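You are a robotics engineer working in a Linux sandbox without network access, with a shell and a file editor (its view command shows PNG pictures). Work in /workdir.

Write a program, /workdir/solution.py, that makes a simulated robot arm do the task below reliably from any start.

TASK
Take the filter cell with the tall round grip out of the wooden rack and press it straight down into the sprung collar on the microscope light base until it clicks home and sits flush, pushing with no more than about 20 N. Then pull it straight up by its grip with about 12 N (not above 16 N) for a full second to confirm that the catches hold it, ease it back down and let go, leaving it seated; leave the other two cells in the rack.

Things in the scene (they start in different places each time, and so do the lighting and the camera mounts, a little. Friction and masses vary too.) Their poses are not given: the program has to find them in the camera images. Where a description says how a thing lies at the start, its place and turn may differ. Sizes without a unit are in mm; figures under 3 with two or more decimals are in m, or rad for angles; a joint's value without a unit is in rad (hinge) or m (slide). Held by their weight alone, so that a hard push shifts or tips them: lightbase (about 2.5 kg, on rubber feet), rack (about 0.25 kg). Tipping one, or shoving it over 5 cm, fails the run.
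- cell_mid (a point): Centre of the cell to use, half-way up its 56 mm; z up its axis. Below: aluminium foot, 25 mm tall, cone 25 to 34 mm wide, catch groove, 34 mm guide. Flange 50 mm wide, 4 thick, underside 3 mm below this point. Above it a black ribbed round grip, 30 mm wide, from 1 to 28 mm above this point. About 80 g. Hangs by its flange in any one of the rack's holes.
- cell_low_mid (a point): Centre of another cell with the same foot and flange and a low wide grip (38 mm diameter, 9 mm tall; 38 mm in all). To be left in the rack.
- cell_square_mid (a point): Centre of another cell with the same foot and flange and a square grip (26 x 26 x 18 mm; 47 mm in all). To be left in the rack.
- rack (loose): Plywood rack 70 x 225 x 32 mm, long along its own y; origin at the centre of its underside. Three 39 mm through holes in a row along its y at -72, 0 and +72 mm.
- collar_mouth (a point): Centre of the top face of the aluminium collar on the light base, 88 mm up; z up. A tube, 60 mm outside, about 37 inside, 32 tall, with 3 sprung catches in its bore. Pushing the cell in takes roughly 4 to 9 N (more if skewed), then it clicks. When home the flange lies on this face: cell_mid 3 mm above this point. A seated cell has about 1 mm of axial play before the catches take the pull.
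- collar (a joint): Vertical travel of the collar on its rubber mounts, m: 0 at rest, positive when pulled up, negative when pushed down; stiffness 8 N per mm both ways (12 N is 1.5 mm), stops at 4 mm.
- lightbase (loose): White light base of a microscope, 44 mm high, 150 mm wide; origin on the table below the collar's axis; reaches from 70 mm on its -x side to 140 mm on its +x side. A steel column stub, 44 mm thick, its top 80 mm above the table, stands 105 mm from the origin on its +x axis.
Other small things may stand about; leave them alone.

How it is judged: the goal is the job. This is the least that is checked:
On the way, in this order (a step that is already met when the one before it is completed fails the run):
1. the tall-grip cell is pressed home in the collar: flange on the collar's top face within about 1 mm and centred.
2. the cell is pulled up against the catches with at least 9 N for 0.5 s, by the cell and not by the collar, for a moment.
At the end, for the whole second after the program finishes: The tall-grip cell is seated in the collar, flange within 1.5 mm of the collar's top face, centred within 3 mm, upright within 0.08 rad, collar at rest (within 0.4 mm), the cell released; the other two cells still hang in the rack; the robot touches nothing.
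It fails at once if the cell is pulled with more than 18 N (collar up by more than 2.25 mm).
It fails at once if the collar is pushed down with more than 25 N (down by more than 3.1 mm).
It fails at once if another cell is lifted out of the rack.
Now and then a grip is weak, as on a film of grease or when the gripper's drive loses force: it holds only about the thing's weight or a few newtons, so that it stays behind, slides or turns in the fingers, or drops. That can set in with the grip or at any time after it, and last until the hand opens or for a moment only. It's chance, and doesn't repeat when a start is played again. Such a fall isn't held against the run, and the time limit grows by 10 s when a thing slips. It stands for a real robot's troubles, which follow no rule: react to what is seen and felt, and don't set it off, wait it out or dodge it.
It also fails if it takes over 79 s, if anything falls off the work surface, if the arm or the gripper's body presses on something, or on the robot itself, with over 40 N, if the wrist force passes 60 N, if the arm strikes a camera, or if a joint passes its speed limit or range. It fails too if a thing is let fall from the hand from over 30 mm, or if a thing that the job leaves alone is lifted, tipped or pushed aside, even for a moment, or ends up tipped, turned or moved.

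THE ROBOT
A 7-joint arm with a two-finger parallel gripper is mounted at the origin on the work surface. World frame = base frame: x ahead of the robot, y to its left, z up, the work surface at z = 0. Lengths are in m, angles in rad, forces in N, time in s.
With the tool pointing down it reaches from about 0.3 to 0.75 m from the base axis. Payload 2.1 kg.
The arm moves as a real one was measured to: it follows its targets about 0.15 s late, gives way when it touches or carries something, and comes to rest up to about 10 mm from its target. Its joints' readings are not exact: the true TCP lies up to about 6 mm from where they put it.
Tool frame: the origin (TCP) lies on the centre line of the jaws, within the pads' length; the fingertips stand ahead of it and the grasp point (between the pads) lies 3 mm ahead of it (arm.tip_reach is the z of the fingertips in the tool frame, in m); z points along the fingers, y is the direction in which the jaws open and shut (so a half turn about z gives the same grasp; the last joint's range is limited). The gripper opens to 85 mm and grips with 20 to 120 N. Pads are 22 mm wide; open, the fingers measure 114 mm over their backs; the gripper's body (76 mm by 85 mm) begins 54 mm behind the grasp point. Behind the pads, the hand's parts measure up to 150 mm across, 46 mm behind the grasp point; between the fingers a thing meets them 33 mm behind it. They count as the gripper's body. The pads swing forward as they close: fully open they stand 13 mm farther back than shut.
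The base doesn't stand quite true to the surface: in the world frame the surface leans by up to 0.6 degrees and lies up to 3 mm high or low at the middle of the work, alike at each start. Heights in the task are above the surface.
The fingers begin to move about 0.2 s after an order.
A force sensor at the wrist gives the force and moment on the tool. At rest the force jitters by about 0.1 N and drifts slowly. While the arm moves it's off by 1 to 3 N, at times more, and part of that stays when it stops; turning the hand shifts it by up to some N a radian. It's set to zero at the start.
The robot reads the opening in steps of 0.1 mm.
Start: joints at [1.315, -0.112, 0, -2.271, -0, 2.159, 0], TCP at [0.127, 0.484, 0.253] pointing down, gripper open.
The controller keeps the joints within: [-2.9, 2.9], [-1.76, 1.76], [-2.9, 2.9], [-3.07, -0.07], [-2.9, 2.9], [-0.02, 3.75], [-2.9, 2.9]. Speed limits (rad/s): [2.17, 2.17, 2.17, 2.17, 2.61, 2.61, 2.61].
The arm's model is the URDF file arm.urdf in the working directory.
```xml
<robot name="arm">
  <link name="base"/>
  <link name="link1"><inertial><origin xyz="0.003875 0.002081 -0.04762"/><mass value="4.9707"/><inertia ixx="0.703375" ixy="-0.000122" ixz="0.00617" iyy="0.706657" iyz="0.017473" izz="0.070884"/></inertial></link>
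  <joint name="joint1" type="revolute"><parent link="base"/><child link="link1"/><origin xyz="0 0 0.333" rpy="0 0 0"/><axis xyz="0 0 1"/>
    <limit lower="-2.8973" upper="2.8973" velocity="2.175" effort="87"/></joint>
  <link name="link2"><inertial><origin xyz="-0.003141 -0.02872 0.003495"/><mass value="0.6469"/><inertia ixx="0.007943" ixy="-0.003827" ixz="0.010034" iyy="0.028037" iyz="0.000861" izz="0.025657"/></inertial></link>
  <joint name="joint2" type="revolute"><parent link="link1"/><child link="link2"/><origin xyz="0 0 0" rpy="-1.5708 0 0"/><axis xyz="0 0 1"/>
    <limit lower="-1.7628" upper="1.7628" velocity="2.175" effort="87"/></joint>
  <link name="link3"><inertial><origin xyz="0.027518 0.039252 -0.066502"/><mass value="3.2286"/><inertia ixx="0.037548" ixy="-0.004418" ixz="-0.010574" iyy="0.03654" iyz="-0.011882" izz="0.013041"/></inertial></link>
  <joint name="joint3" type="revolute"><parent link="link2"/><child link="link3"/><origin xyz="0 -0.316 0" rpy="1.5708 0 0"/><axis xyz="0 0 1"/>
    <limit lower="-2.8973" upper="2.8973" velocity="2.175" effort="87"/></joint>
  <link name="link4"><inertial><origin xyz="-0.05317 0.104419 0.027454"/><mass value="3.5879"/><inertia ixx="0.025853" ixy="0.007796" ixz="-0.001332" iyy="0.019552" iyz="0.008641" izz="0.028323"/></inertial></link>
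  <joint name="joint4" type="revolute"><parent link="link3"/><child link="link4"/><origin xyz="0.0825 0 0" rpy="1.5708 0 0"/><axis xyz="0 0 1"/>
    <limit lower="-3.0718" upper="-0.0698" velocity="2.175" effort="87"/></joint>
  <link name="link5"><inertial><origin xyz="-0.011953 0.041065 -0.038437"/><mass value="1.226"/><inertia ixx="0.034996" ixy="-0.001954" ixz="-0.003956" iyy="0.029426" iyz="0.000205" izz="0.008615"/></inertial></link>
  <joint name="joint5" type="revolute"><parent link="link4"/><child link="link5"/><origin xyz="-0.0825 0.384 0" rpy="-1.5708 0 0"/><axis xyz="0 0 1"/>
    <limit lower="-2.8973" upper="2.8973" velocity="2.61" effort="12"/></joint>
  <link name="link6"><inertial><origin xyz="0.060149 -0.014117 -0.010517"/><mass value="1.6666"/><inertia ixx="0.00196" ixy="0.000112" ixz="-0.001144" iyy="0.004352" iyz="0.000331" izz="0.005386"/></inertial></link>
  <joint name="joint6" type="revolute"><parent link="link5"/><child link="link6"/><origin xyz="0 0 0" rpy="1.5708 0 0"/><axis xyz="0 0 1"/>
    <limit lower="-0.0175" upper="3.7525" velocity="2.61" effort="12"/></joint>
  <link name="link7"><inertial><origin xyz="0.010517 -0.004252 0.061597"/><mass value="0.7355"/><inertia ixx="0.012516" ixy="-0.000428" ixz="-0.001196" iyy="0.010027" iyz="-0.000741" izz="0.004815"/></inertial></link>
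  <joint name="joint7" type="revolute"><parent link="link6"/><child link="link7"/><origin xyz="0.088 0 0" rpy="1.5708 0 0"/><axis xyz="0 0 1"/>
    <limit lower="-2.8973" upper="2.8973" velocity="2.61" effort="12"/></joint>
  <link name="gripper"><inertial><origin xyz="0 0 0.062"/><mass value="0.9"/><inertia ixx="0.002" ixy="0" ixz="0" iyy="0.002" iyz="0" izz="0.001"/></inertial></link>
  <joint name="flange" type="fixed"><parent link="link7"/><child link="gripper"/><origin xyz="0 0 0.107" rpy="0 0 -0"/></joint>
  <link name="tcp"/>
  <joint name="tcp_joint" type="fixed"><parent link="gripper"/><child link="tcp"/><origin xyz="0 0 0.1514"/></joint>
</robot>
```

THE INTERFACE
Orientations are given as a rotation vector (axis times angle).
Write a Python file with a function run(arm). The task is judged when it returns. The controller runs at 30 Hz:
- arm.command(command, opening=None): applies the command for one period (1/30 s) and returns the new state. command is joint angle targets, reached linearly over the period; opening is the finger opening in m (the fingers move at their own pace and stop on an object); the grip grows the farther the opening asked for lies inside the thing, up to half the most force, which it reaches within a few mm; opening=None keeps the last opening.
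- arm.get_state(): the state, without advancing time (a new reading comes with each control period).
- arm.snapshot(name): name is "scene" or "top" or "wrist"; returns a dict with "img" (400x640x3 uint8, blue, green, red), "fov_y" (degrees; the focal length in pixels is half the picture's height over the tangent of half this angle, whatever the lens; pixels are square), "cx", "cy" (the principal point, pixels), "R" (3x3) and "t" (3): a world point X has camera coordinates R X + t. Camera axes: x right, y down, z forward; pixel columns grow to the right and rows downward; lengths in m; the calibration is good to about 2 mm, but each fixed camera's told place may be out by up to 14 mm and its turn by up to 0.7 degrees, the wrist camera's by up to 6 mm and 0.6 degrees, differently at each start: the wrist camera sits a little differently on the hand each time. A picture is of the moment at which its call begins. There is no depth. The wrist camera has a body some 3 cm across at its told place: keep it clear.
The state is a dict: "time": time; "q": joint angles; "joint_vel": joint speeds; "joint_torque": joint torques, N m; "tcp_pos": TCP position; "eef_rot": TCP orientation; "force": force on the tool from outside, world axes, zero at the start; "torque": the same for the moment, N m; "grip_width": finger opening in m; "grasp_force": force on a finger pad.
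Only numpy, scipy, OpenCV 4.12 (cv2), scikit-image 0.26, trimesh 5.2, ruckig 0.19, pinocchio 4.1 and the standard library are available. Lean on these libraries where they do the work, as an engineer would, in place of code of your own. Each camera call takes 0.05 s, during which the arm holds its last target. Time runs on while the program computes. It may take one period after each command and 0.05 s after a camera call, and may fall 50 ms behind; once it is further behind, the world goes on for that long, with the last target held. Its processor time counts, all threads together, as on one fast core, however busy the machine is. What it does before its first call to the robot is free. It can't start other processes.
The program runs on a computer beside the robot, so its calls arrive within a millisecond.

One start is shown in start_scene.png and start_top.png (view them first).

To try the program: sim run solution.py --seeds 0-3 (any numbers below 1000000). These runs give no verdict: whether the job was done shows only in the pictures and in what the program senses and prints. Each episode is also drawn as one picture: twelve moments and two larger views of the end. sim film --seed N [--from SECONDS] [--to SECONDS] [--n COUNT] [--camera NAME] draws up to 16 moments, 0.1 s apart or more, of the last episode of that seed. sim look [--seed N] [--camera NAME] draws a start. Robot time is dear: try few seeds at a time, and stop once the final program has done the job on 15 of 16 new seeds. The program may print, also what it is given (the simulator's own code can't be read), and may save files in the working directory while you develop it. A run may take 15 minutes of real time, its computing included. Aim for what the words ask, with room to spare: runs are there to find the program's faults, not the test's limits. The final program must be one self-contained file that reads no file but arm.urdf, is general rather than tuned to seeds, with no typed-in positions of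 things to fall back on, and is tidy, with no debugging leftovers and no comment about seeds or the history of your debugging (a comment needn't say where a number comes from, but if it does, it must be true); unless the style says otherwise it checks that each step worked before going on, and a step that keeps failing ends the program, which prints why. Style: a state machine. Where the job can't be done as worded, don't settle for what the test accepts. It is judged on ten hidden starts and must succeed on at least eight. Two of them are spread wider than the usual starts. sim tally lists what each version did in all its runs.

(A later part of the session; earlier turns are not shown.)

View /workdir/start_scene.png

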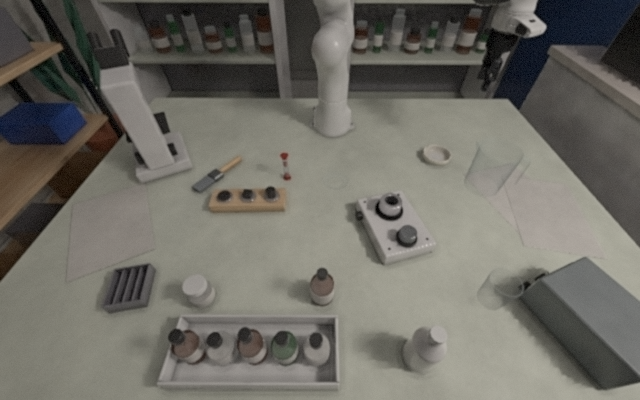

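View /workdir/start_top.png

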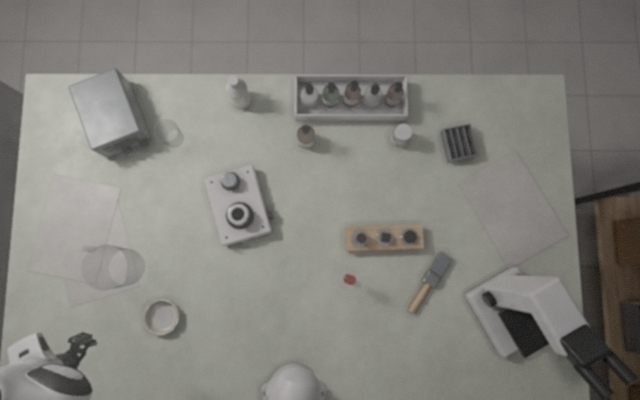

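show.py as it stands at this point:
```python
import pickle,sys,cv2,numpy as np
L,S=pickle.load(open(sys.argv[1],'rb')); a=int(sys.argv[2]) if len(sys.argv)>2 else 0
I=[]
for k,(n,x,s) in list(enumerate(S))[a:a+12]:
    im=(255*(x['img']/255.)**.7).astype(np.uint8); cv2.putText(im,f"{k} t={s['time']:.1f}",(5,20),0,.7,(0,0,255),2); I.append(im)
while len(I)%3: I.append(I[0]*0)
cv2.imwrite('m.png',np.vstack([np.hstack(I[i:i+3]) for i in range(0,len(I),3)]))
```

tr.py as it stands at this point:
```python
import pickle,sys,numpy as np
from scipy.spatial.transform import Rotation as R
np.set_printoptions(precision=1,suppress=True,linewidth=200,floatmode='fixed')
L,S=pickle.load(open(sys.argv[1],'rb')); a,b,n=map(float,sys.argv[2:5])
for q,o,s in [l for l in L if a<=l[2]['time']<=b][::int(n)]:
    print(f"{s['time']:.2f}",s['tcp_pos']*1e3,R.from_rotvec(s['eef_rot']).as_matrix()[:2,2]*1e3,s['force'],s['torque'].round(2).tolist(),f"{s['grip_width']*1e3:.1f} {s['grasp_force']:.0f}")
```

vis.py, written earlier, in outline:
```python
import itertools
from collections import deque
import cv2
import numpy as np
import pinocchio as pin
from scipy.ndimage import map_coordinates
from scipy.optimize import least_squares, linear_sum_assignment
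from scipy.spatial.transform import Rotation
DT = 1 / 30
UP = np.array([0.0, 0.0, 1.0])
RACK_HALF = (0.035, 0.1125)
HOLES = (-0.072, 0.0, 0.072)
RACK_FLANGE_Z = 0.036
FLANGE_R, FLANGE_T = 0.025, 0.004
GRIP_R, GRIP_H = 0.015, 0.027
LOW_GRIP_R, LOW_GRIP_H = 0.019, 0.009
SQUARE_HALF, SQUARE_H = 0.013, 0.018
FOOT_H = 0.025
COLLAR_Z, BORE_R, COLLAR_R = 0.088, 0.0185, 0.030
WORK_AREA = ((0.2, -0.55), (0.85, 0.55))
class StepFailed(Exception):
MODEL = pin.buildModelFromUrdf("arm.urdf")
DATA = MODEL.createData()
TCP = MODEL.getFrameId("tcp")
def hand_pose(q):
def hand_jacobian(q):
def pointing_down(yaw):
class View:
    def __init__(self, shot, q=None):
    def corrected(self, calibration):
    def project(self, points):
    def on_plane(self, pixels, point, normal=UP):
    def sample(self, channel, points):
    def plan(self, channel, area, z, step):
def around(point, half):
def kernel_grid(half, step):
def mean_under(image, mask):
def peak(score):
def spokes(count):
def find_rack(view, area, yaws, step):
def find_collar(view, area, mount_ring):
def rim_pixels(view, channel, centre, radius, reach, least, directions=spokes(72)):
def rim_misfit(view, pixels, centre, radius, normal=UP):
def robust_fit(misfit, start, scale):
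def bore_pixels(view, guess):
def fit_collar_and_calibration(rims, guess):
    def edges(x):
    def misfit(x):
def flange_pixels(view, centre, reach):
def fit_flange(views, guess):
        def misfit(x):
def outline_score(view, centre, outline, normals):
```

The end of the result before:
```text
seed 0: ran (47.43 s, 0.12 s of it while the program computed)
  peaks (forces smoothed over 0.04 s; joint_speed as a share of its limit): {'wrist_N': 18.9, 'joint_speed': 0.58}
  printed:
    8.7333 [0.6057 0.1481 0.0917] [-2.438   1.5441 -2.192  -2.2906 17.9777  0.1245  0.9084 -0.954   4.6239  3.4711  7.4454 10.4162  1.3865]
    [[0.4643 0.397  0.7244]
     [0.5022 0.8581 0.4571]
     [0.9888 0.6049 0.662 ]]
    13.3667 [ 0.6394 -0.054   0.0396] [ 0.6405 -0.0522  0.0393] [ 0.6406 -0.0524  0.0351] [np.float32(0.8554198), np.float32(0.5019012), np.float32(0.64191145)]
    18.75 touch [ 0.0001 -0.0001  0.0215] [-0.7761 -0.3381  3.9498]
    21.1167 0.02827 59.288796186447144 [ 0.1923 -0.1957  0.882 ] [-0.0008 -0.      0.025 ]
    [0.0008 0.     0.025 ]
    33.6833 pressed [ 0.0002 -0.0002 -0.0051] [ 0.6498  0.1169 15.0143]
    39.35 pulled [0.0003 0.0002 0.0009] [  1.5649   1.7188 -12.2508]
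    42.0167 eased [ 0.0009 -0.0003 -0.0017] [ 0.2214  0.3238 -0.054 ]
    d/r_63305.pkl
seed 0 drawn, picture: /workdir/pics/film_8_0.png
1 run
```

```bash
cd /workdir; python3 show.py d/r_63305.pkl 6; python3 tr.py d/r_63305.pkl 26.5 42.5 4
```

View /workdir/m.png

```text
26.52 [604.7 148.4 155.0] [  3.5 -11.2] [ 0.7 -0.4 -0.7] [-0.01, 0.06, -0.01] 28.3 59
26.70 [605.0 149.4 154.6] [  3.4 -11.2] [ 0.6 -0.4 -0.9] [0.01, 0.07, -0.01] 28.3 59
26.83 [605.8 149.7 155.5] [  5.5 -10.6] [ 0.5 -0.7 -0.6] [-0.0, 0.05, -0.01] 28.3 59
26.97 [605.9 149.7 155.6] [  5.6 -10.6] [ 0.7 -0.8 -0.6] [-0.01, 0.06, -0.0] 28.3 59
27.10 [605.9 149.5 155.2] [  5.1 -10.9] [ 1.3 -0.6 -0.5] [-0.0, 0.05, -0.01] 28.3 59
27.23 [605.2 148.7 152.2] [  0.5 -12.3] [ 1.0 -0.4 -1.1] [0.01, 0.05, -0.01] 28.3 59
27.37 [605.3 148.5 149.6] [ -0.3 -12.7] [ 0.9 -0.6 -1.4] [-0.01, 0.06, -0.01] 28.3 59
27.50 [606.2 148.7 149.2] [  3.9 -11.5] [ 1.1 -0.2 -0.2] [0.01, 0.04, -0.01] 28.3 59
27.63 [605.0 148.5 147.7] [  2.2 -11.9] [ 0.6 -0.3 -0.2] [0.0, 0.07, -0.01] 28.3 59
27.77 [604.5 148.4 145.7] [  2.1 -11.9] [ 0.7 -0.4 -0.6] [-0.0, 0.08, -0.01] 28.3 59
27.90 [605.4 148.6 144.2] [  4.8 -11.2] [ 1.0 -0.8 -0.7] [0.01, 0.06, -0.01] 28.3 59
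28.03 [605.7 148.7 142.8] [  5.2 -11.0] [ 0.9 -0.4 -0.3] [0.01, 0.06, 0.0] 28.3 59
28.17 [605.7 148.7 141.0] [  4.7 -11.1] [ 1.1 -0.2 -0.7] [0.0, 0.06, -0.01] 28.3 59
28.30 [605.8 148.7 139.3] [  5.3 -10.9] [ 0.7 -0.3 -0.6] [0.01, 0.06, -0.01] 28.3 59
28.43 [606.0 148.8 137.9] [  6.0 -10.7] [ 0.6 -0.7 -0.6] [0.0, 0.06, -0.01] 28.3 59
28.57 [605.9 148.8 136.3] [  6.0 -10.7] [ 1.1 -0.8 -0.7] [-0.0, 0.06, -0.01] 28.3 59
28.70 [606.1 148.9 134.7] [  6.6 -10.5] [ 1.4 -0.4 -0.2] [0.02, -0.02, -0.01] 28.3 59
28.83 [606.5 148.9 133.4] [  7.6 -10.2] [ 1.2 -0.8 -0.1] [-0.06, -0.03, -0.0] 28.3 59
28.97 [606.7 148.6 132.5] [  8.0 -10.3] [ 1.4 -0.3  1.5] [0.0, -0.01, 0.01] 28.3 59
29.10 [606.6 148.6 132.0] [  8.0 -10.3] [ 1.3 -0.2  2.6] [0.09, -0.04, -0.0] 28.3 59
29.23 [606.5 148.6 131.3] [  7.8 -10.3] [ 1.3 -0.7  3.5] [0.06, -0.09, -0.02] 28.3 60
29.37 [606.5 148.7 129.9] [  7.7 -10.3] [ 1.3 -0.1  4.1] [0.25, -0.11, -0.07] 28.3 60
29.50 [606.5 148.7 128.2] [  7.1 -10.6] [ 1.2 -0.8  5.5] [-0.19, -0.06, -0.03] 28.3 60
29.63 [606.4 148.7 127.8] [  7.2 -10.9] [ 1.2 -1.1  5.4] [-0.17, -0.09, -0.03] 28.3 60
29.77 [606.4 148.7 126.6] [  7.7 -10.7] [ 1.6 -0.3  6.4] [0.0, -0.17, -0.02] 28.3 60
29.90 [605.4 148.4 122.4] [  4.5 -11.5] [ 3.9  0.7 -0.7] [0.26, -0.75, -0.02] 28.3 60
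30.03 [606.0 148.6 118.6] [  6.0 -11.1] [-0.7 -1.6  7.2] [-0.06, 0.51, 0.02] 28.3 61
30.17 [606.7 148.8 119.3] [  7.9 -10.6] [ 0.4 -1.0  3.7] [-0.0, 0.29, 0.0] 28.3 60
30.30 [606.5 148.8 119.1] [  7.6 -10.7] [ 1.7 -0.6  4.6] [0.1, -0.09, -0.01] 28.3 60
30.43 [606.5 148.8 118.7] [  7.5 -10.7] [ 1.5 -0.9  7.1] [0.12, -0.02, -0.0] 28.3 60
30.57 [606.4 148.7 118.4] [  7.3 -10.7] [ 1.3 -0.8  9.1] [0.13, 0.02, -0.01] 28.3 60
30.70 [606.4 148.7 118.0] [  7.2 -10.7] [ 1.1 -0.5 11.2] [0.14, 0.05, -0.0] 28.3 61
30.83 [606.4 148.7 117.8] [  7.1 -10.8] [ 1.3 -0.5 12.5] [0.15, 0.08, -0.0] 28.3 61
30.97 [606.3 148.7 117.7] [  7.1 -10.7] [ 1.1 -0.6 13.2] [0.15, 0.09, -0.01] 28.3 61
31.10 [606.3 148.7 117.6] [  7.1 -10.8] [ 1.0 -0.6 13.8] [0.15, 0.09, -0.0] 28.3 61
31.23 [606.3 148.7 117.6] [  7.0 -10.8] [ 1.3 -0.4 13.9] [0.16, 0.09, -0.01] 28.3 61
31.37 [606.3 148.7 117.6] [  7.0 -10.8] [ 1.1 -0.6 14.0] [0.15, 0.08, -0.01] 28.3 61
31.50 [606.3 148.7 117.6] [  7.0 -10.8] [ 1.2 -0.5 14.0] [0.16, 0.07, -0.0] 28.3 61
31.63 [606.3 148.7 117.6] [  7.0 -10.8] [ 1.2 -0.6 14.1] [0.16, 0.08, -0.02] 28.3 61
31.77 [606.3 148.7 117.6] [  7.0 -10.8] [ 1.3 -0.5 14.1] [0.15, 0.06, -0.02] 28.3 61
31.90 [606.3 148.7 117.6] [  7.0 -10.8] [ 1.1 -0.6 14.0] [0.16, 0.06, -0.02] 28.3 61
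32.03 [606.3 148.7 117.5] [  6.9 -10.8] [ 1.2 -0.6 14.2] [0.16, 0.06, -0.02] 28.3 61
32.17 [606.3 148.7 117.5] [  7.0 -10.8] [ 1.3 -0.5 14.2] [0.16, 0.06, -0.02] 28.3 61
32.30 [606.3 148.7 117.5] [  7.0 -10.8] [ 1.4 -0.6 14.3] [0.16, 0.06, -0.03] 28.3 61
32.43 [606.3 148.7 117.5] [  7.0 -10.8] [ 1.3 -0.6 14.2] [0.16, 0.05, -0.02] 28.3 61
32.57 [606.3 148.7 117.5] [  6.9 -10.8] [ 1.2 -0.5 14.3] [0.16, 0.06, -0.02] 28.3 61
32.70 [606.3 148.7 117.5] [  7.0 -10.8] [ 1.3 -0.6 14.2] [0.16, 0.06, -0.02] 28.3 61
32.83 [606.3 148.7 117.5] [  6.9 -10.8] [ 1.2 -0.6 14.2] [0.15, 0.06, -0.02] 28.3 61
32.97 [606.3 148.7 117.5] [  7.0 -10.8] [ 1.2 -0.6 14.2] [0.16, 0.05, -0.02] 28.3 61
33.10 [606.3 148.7 117.5] [  6.9 -10.8] [ 1.2 -0.5 14.4] [0.16, 0.06, -0.02] 28.3 61
33.23 [606.3 148.7 117.5] [  6.9 -10.8] [ 1.3 -0.6 14.4] [0.16, 0.05, -0.03] 28.3 61
33.37 [606.3 148.7 117.5] [  7.0 -10.8] [ 1.2 -0.7 14.3] [0.15, 0.04, -0.03] 28.3 61
33.50 [606.3 148.7 117.5] [  6.9 -10.8] [ 1.4 -0.6 14.4] [0.16, 0.05, -0.03] 28.3 61
33.68 [606.3 148.7 117.5] [  7.0 -10.8] [ 1.3 -0.6 14.2] [0.16, 0.05, -0.02] 28.3 61
33.82 [606.4 148.8 116.7] [  8.0 -10.5] [-1.6 -1.5 19.8] [-0.07, 1.08, 0.0] 28.3 62
33.95 [606.8 148.9 117.8] [  9.7 -10.1] [-1.6 -1.4 13.4] [-0.07, 0.8, -0.0] 28.3 61
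34.08 [606.8 148.8 118.4] [  9.9 -10.0] [-0.1 -1.1  9.2] [0.01, 0.44, 0.01] 28.3 61
34.22 [606.8 148.9 118.8] [ 10.1 -10.0] [ 0.2 -0.9  6.4] [0.03, 0.26, -0.0] 28.3 60
34.35 [606.8 148.9 119.2] [10.2 -9.9] [ 1.1 -0.9  4.3] [0.02, 0.14, 0.0] 28.3 60
34.48 [606.9 148.9 119.6] [10.4 -9.8] [ 1.3 -0.8  2.2] [0.0, 0.01, -0.0] 28.3 60
34.62 [606.7 148.9 119.9] [10.0 -9.8] [ 1.0 -0.7  0.3] [-0.0, 0.02, -0.01] 28.3 60
34.75 [606.2 149.1 120.5] [  8.1 -10.1] [ 1.0 -0.5 -0.5] [0.0, 0.08, -0.01] 28.3 60
34.88 [606.3 149.2 121.8] [  7.8 -10.2] [ 1.4 -0.4 -3.8] [0.04, -0.09, -0.02] 28.3 59
35.02 [606.3 149.2 121.9] [  7.5 -10.2] [ 1.3 -0.5 -4.8] [0.04, -0.05, -0.01] 28.3 59
35.15 [606.4 149.2 122.3] [  6.8 -10.4] [ 1.5 -0.7 -6.7] [0.05, -0.07, -0.01] 28.3 59
35.28 [606.4 149.2 122.7] [  6.8 -10.4] [ 1.3 -0.3 -8.4] [0.05, -0.11, -0.01] 28.2 60
35.42 [606.4 149.2 123.1] [  7.0 -10.4] [  1.6  -0.5 -10.4] [0.06, -0.17, -0.01] 28.2 60
35.55 [606.4 149.2 123.3] [  7.0 -10.4] [  1.8  -0.5 -11.3] [0.07, -0.23, -0.01] 28.2 60
35.68 [606.4 149.2 123.4] [  7.1 -10.4] [  1.9  -0.5 -12.1] [0.07, -0.26, -0.0] 28.2 60
35.82 [606.4 149.2 123.5] [  7.1 -10.4] [  1.9  -0.4 -12.4] [0.08, -0.28, -0.0] 28.2 60
35.95 [606.4 149.2 123.5] [  7.1 -10.4] [  2.1  -0.3 -12.4] [0.09, -0.31, -0.0] 28.2 60
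36.08 [606.4 149.2 123.5] [  7.0 -10.4] [  2.1  -0.4 -12.5] [0.08, -0.32, -0.01] 28.2 60
36.22 [606.4 149.2 123.5] [  7.0 -10.4] [  2.1  -0.4 -12.7] [0.1, -0.34, -0.0] 28.2 60
36.35 [606.4 149.2 123.5] [  7.0 -10.4] [  2.2  -0.5 -12.8] [0.09, -0.36, -0.0] 28.2 60
36.48 [606.4 149.2 123.6] [  7.0 -10.4] [  2.3  -0.4 -12.9] [0.09, -0.38, -0.01] 28.2 60
36.62 [606.4 149.2 123.6] [  6.9 -10.4] [  2.3  -0.2 -12.8] [0.1, -0.4, -0.01] 28.2 60
36.75 [606.4 149.2 123.6] [  6.9 -10.4] [  2.3  -0.3 -12.8] [0.11, -0.4, -0.0] 28.2 60
36.88 [606.4 149.2 123.6] [  6.9 -10.4] [  2.4  -0.1 -12.9] [0.14, -0.41, -0.01] 28.2 60
37.02 [606.4 149.2 123.6] [  6.9 -10.4] [  2.4  -0.1 -12.8] [0.15, -0.42, -0.0] 28.2 60
37.15 [606.4 149.2 123.6] [  6.9 -10.4] [  2.4  -0.2 -12.8] [0.16, -0.42, -0.0] 28.2 60
37.28 [606.3 149.2 123.6] [  6.9 -10.5] [  2.5  -0.0 -13.0] [0.17, -0.43, -0.0] 28.2 60
37.42 [606.3 149.2 123.6] [  6.9 -10.4] [  2.4   0.0 -12.8] [0.18, -0.44, 0.0] 28.2 60
37.55 [606.4 149.1 123.6] [  6.9 -10.5] [  2.7  -0.1 -12.9] [0.19, -0.44, 0.0] 28.2 60
37.68 [606.3 149.1 123.6] [  6.8 -10.5] [  2.5  -0.0 -12.8] [0.2, -0.45, -0.0] 28.2 60
37.82 [606.3 149.2 123.5] [  6.8 -10.5] [  2.5  -0.0 -12.8] [0.21, -0.45, -0.01] 28.2 60
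37.95 [606.3 149.1 123.6] [  6.8 -10.5] [  2.6   0.1 -12.7] [0.24, -0.44, -0.01] 28.2 60
38.08 [606.3 149.1 123.5] [  6.8 -10.5] [  2.4   0.3 -12.7] [0.28, -0.43, -0.0] 28.2 60
38.22 [606.3 149.1 123.6] [  6.8 -10.5] [  2.5   0.2 -12.8] [0.3, -0.43, 0.01] 28.2 60
38.35 [606.3 149.1 123.6] [  6.8 -10.5] [  2.5   0.4 -12.8] [0.33, -0.42, 0.0] 28.2 60
38.48 [606.3 149.1 123.5] [  6.7 -10.5] [  2.5   0.6 -12.9] [0.36, -0.41, -0.0] 28.2 60
38.62 [606.3 149.1 123.5] [  6.7 -10.5] [  2.4   0.6 -12.7] [0.38, -0.4, -0.01] 28.2 60
38.75 [606.3 149.1 123.5] [  6.7 -10.5] [  2.4   0.7 -12.9] [0.4, -0.39, -0.01] 28.2 60
38.88 [606.3 149.1 123.5] [  6.7 -10.5] [  2.3   0.6 -12.8] [0.43, -0.38, -0.02] 28.2 60
39.02 [606.3 149.0 123.6] [  6.7 -10.6] [  2.3   0.8 -12.9] [0.46, -0.37, -0.01] 28.2 60
39.15 [606.3 149.0 123.6] [  6.6 -10.6] [  2.2   1.1 -13.1] [0.48, -0.37, -0.01] 28.2 60
39.28 [606.4 149.0 123.6] [  6.6 -10.6] [  2.2   1.0 -13.0] [0.51, -0.38, -0.0] 28.2 60
39.42 [606.3 149.0 123.6] [  6.6 -10.6] [  2.3   1.1 -13.1] [0.52, -0.38, -0.01] 28.2 60
39.55 [606.3 149.0 123.6] [  6.6 -10.6] [  2.4   1.1 -13.2] [0.53, -0.38, -0.01] 28.2 60
39.68 [606.0 148.8 122.9] [  5.4 -11.0] [ 2.0  1.1 -8.8] [0.47, -0.23, -0.01] 28.2 60
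39.82 [605.8 148.6 122.2] [  4.3 -11.4] [ 2.0  0.8 -5.7] [0.44, -0.3, -0.01] 28.2 60
39.95 [605.7 148.6 121.9] [  3.9 -11.4] [ 2.6  0.9 -4.5] [0.44, -0.43, -0.01] 28.2 61
40.08 [605.6 148.5 121.7] [  3.4 -11.6] [ 3.1  0.8 -3.5] [0.44, -0.6, -0.01] 28.2 61
40.22 [605.6 148.5 121.5] [  3.2 -11.6] [ 3.0  0.8 -2.4] [0.39, -0.57, -0.01] 28.2 61
40.35 [605.7 148.4 121.2] [  3.1 -11.7] [ 2.7  0.4 -1.7] [0.31, -0.42, -0.02] 28.2 61
40.48 [605.8 148.3 121.1] [  3.0 -11.9] [ 2.2  0.1 -1.0] [0.24, -0.32, -0.01] 28.2 61
40.62 [605.8 148.3 121.1] [  2.9 -11.9] [ 1.9  0.2 -1.0] [0.19, -0.23, -0.01] 28.2 61
40.75 [605.9 148.3 121.1] [  3.0 -11.9] [ 1.7 -0.1 -0.9] [0.14, -0.18, -0.01] 28.2 61
40.88 [605.9 148.3 121.0] [  3.0 -11.9] [ 1.4 -0.1 -0.7] [0.09, -0.11, -0.0] 28.2 61
41.02 [606.0 148.3 121.0] [  3.2 -11.8] [ 1.2 -0.3 -0.7] [0.05, -0.03, -0.01] 28.2 61
41.15 [606.0 148.3 121.0] [  3.4 -11.8] [ 0.8 -0.3 -0.5] [0.02, 0.03, -0.01] 28.2 61
41.28 [606.2 148.4 121.0] [  3.8 -11.7] [ 1.0 -0.5 -0.9] [0.01, 0.07, -0.0] 28.2 61
41.42 [606.4 148.4 121.0] [  4.5 -11.5] [ 1.0 -0.4 -1.0] [0.01, 0.07, -0.01] 28.2 61
41.55 [606.6 148.5 121.0] [  5.1 -11.3] [ 0.7 -0.3 -0.7] [0.01, 0.07, -0.01] 28.2 61
41.68 [606.9 148.5 121.0] [  5.6 -11.2] [ 0.7 -0.2 -0.8] [0.01, 0.07, -0.0] 28.2 61
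41.82 [606.9 148.5 121.0] [  5.8 -11.1] [ 0.7 -0.4 -0.9] [0.01, 0.07, -0.01] 28.2 61
41.95 [607.0 148.6 121.0] [  6.0 -11.1] [ 0.9 -0.5 -0.8] [0.01, 0.08, -0.01] 28.2 61
42.08 [607.0 148.6 121.0] [  6.3 -11.0] [ 1.0 -0.4 -0.9] [0.01, 0.07, -0.01] 28.2 61
42.22 [607.1 148.5 121.0] [  6.3 -11.0] [ 0.9 -0.2 -0.9] [0.02, 0.07, -0.01] 28.2 61
42.35 [607.3 148.5 121.0] [  7.1 -10.8] [ 0.9 -0.6 -0.0] [0.01, 0.08, -0.01] 46.4 0
42.48 [607.4 148.3 121.1] [  7.3 -10.7] [ 1.0 -0.7 -0.2] [0.0, 0.07, -0.01] 60.0 0
```

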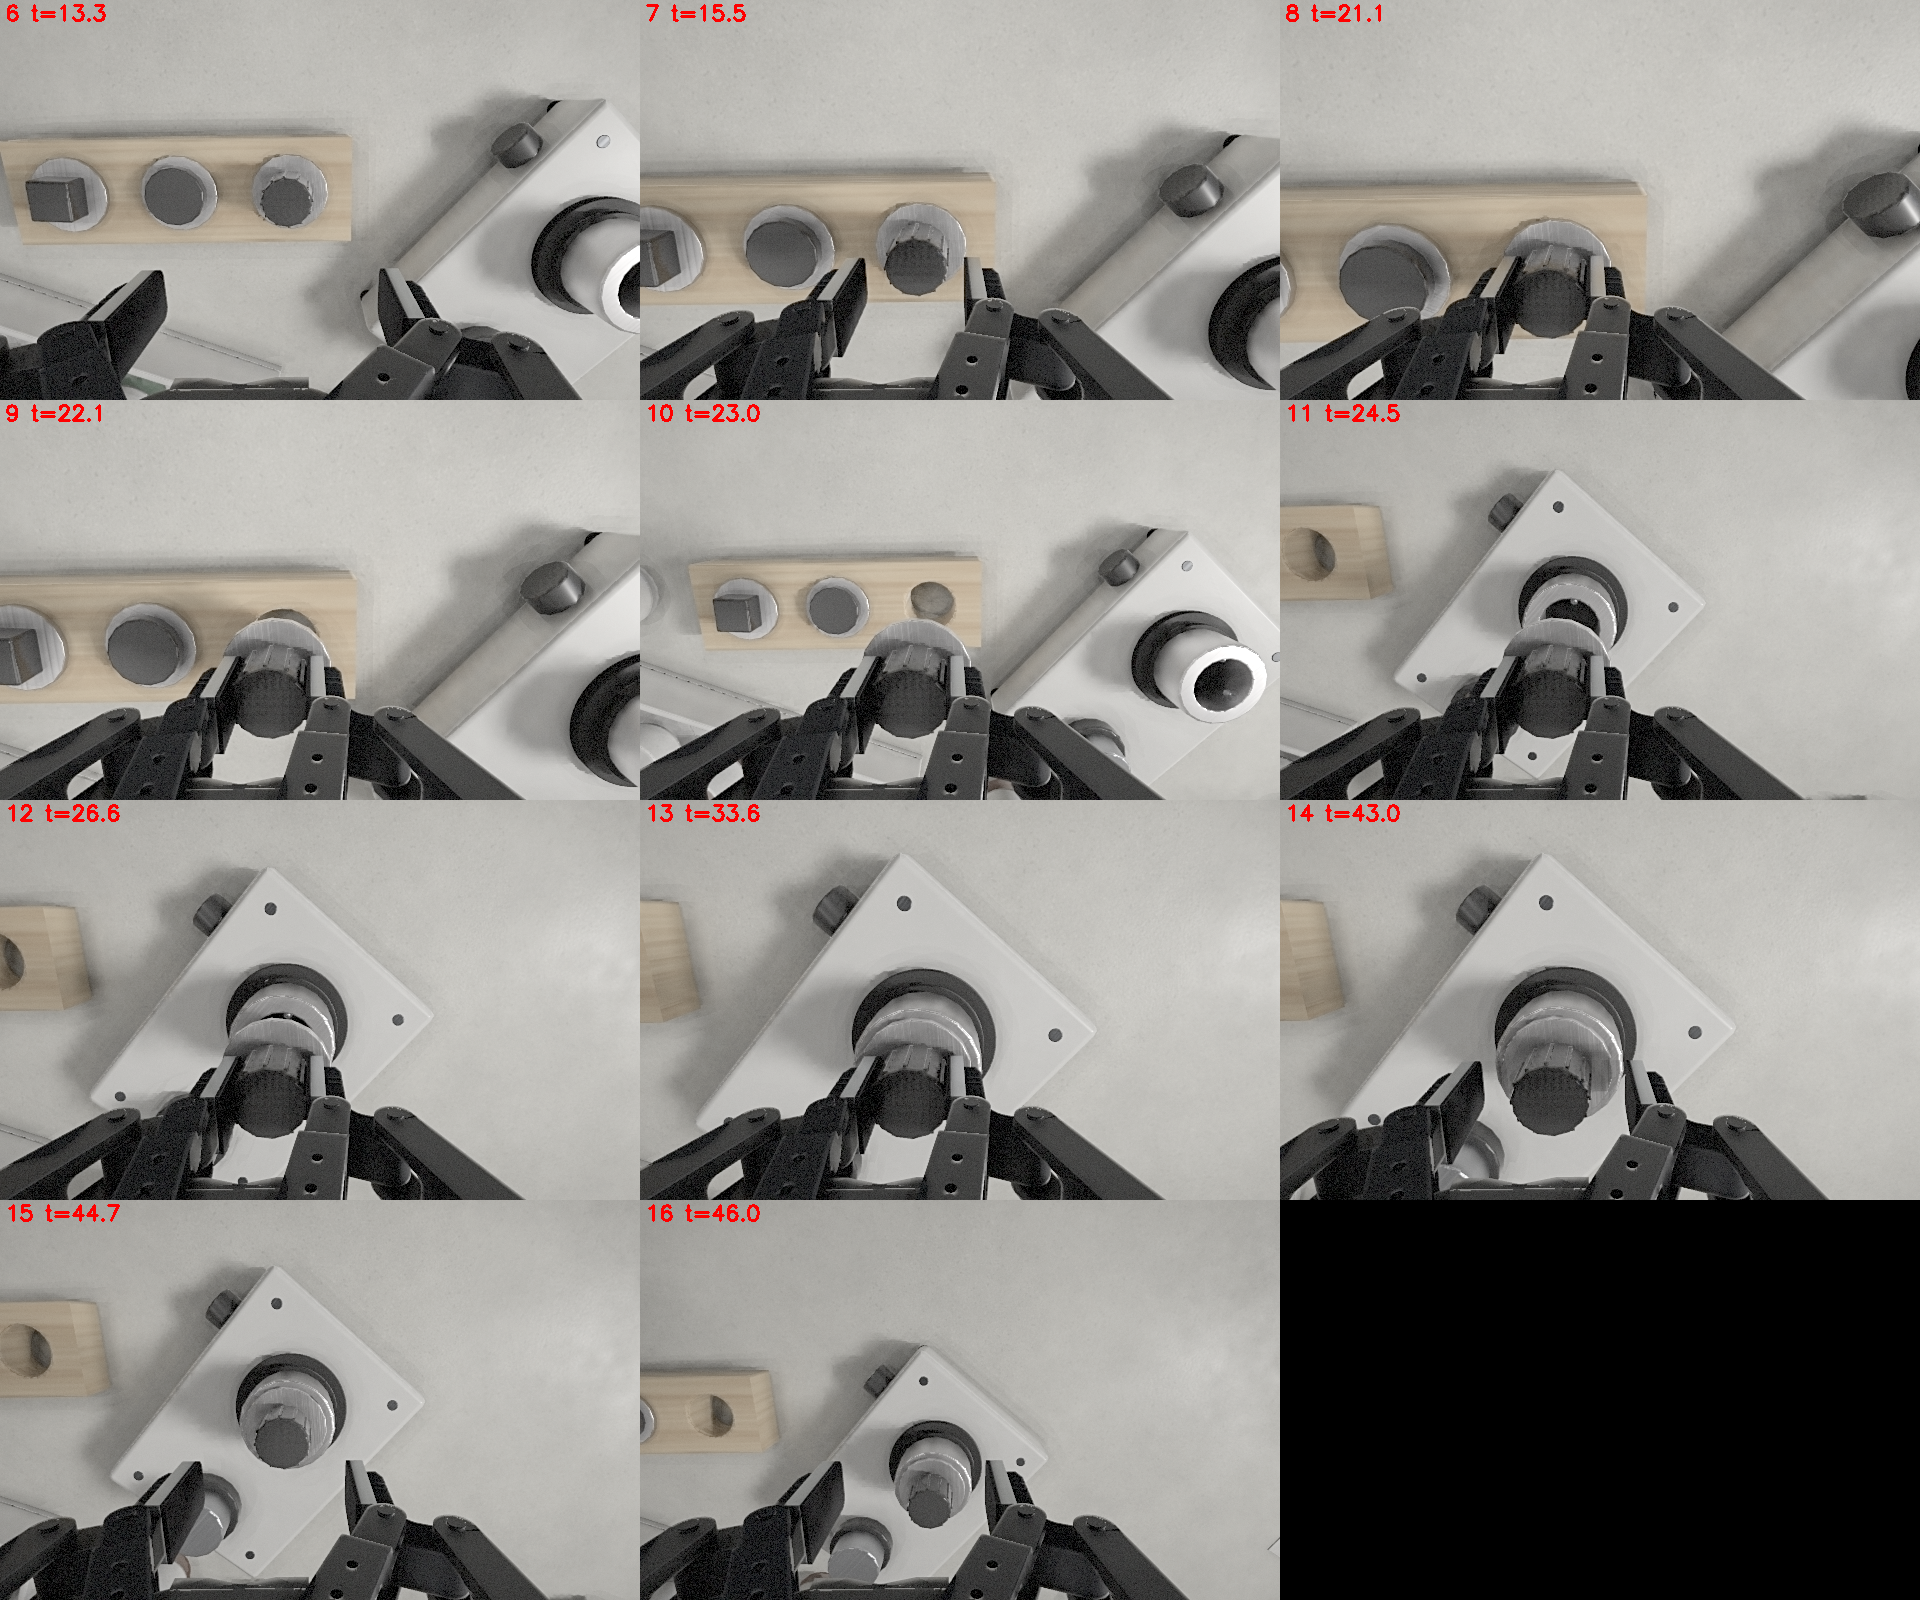

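```bash
cd /workdir; python3 -c "
import pickle,glob,cv2,numpy as np
D=pickle.load(open(sorted(glob.glob('d/start*'))[1],'rb'))
cv2.imwrite('m.png',cv2.resize(np.vstack([D['scene']['img'],D['top']['img'][:300]]),None,fx=2,fy=2,interpolation=cv2.INTER_CUBIC))"
cat > t5.py <<'E'
from vis import *
import pickle
np.set_printoptions(precision=2,suppress=True,linewidth=200)
L,S=pickle.load(open('d/r_63305.pkl','rb'))
cal=np.array([-2.438,1.5441,-2.192,-2.2906,17.9777,0.1245,0.9084,-0.954,4.6239,3.4711,7.4454,10.4162,1.3865])/1e3
V=[None]+[View(x,s['q']).corrected(cal) for n,x,s in S[1:]]
c=spokes(72)
for k in (7,8,9,10,11,12,13):
    v=V[k]; p,R=hand_pose(v.q+cal[:7]); out=[]
    far=c[c[:,0]>.55]; near=c[c[:,0]<-.55]
    for s in np.arange(-4,30)*1e-3:
        def rise(d,r,h):
            P=np.array([.0008,0,.025+s-h])+r*d
            return v.sample(v.light,p+(P+.0008*d)@R.T)-v.sample(v.light,p+(P-.0008*d)@R.T)
        out.append([np.clip(rise(far,GRIP_R,GRIP_H)/.2,-.3,1).mean(),np.clip(rise(near,GRIP_R,GRIP_H)/.2,-.3,1).mean(),np.clip(rise(near,GRIP_R,0)/.2,-.3,1).mean(),np.clip(abs(rise(near,FLANGE_R,0))/.2,0,1).mean()])
    print(k);print((np.array(out).T*10).round().astype(int))
E
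python3 t5.py
```

View /workdir/m.png

```text
7
[[-1 -1 -1 -1  0 -1  0  0  0  0  0  0  0  0  0  0  0  0  0  0  0  0  1  1  1  1  1  1  1  1  1  2  3  2]
 [-1 -1  0  0  0  0  0  0  0  0  0  0  0  1  1  1  1  2  2  2  2  2  1  1  1  2  3  3  4  6  7  9  9  9]
 [ 3  4  6  7  9  9  9 10 10  9  8  6  5  3  2  1  0  0  0  0  0  0  0 -1 -1 -1 -1  0  1  2  3  3  3  4]
 [ 5  5  5  5  5  4  4  4  4  4  4  3  3  4  4  3  3  3  3  3  3  4  4  4  5  5  5  5  6  6  5  5  5  6]]
8
[[ 0  0  0  1  2  9 10 10  5  2  3  2  1  0  0  0 -1 -1 -1 -1 -1 -1 -1  0 -1 -1  0  0  1  0 -1 -1  0  0]
 [ 2  6  7  7  7  6  5  4  4  4  1  0  0  0  1  0  0  0 -1 -1 -1 -2 -1 -2 -2 -3 -2 -1  1  2  5  6  6  5]
 [-1  1  2  5  6  6  5  5  4  4  4  4  4  4  3  3  3  3  3  2  2  2  2  2  3  2  2  2  2  3  3  2  1  0]
 [ 5  6  7  6  6  5  7  7  6  5  4  3  3  3  3  2  2  2  2  2  2  2  2  2  2  3  2  2  2  2  2  2  2  1]]
9
[[-1 -1 -1 -1  0  9 10 10  6  2  3  1  0  0  0  1  0 -1 -1 -1  0  0  0 -1 -1  0  1  1  0 -1 -1 -1  0  0]
 [ 3  7  7  7  7  7  5  3  3  3  1  0  0  0  0  0  0 -1 -1 -1 -2 -2 -2 -2 -2 -2 -2 -1  1  2  4  5  5  5]
 [-1  1  2  4  5  5  5  5  4  4  4  4  4  4  3  3  3  3  3  2  2  2  2  2  2  2  2  2  2  3  4  5  6  6]
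 [ 7  6  5  8  9  9  9  9  8  8  7  5  5  6  6  6  6  6  6  6  6  6  6  5  5  4  3  2  2  2  2  2  2  2]]
10
[[-2 -2 -2 -2 -1  9 10 10  5  2  2  1  0  1  1  0  0  0 -1  0 -1  0 -1 -1 -1  0  0  0  1  0  0  0  0  0]
 [ 3  6  7  7  6  6  5  3  3  2  0  0  0  0  0  0  0 -1 -1 -1 -2 -2 -2 -2 -2 -3 -2 -1  0  2  5  6  6  5]
 [-1  0  2  5  6  6  5  5  5  4  4  4  4  4  3  3  3  3  3  2  2  2  2  3  3  2  2  2  2  3  4  5  6  6]
 [ 8  8  6  5  6  6  6  5  5  4  2  2  2  2  2  2  3  2  2  3  3  3  3  3  2  2  1  2  2  2  2  2  2  2]]
11
[[-1 -1 -1 -1  0  9 10 10  5  1  2  1  1  1  1  0  1  0  0  0  0 -1 -1  0 -1  1  2  3  2  0 -1 -1  0  0]
 [ 4  7  8  9  8  6  5  3  3  3  2  1  1  1  0  0 -1 -1 -1 -1 -2 -2 -2 -2 -2 -3 -2 -1  0  2  5  6  6  5]
 [-1  0  2  5  6  6  5  5  5  4  4  4  4  4  4  4  3  3  3  3  3  3  3  3  2  2  2  2  2  3  5  6  6  6]
 [ 9  7  5  7  8  8  8  8  8  8  6  7  6  6  6  4  4  5  5  5  5  6  5  5  5  5  6  7  7  7  7  6  6  6]]
12
[[-1 -1 -1 -1  0  9 10 10  5  1  3  2  1  1  1  0  0  0  0 -1  0  0  0 -1 -1 -1  0  1  1  1 -1  0  0  0]
 [ 2  6  7  7  7  6  4  2  2  2  1  0  0  0  1  0  0 -1 -1 -1 -2 -2 -2 -2 -2 -3 -2 -2  0  1  4  6  6  6]
 [-2  0  1  4  6  6  6  5  5  5  5  5  5  4  4  4  3  3  3  3  3  3  2  2  2  2  2  2  2  3  4  5  6  6]
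 [ 7  7  6  9  9  9  9 10  8  8  8  7  7  7  7  6  6  5  4  3  2  2  2  1  1  1  1  1  1  1  1  1  2  2]]
13
[[-1 -1 -1 -1  1  9 10 10  4  2  2  2  1  1  1  1  0  0 -1  0  0  1 -1 -1 -1  0  1  1  2  1  0  0  0  0]
 [ 5  7  8  8  7  6  3  2  2  2  0 -1  0  0  0  0 -1 -1 -1 -1 -2 -2 -2 -2 -2 -3 -2 -1  0  1  5  6  6  6]
 [-1  0  1  5  6  6  6  5  5  5  5  5  5  4  4  4  3  3  3  3  3  3  3  3  2  2  2  2  2  3  4  5  6  6]
 [ 7  6  7  8  9 10  9  8  5  5  4  5  6  7  8  8  8  8  7  6  6  5  5  5  6  6  6  6  5  6  6  6  7  7]]
```

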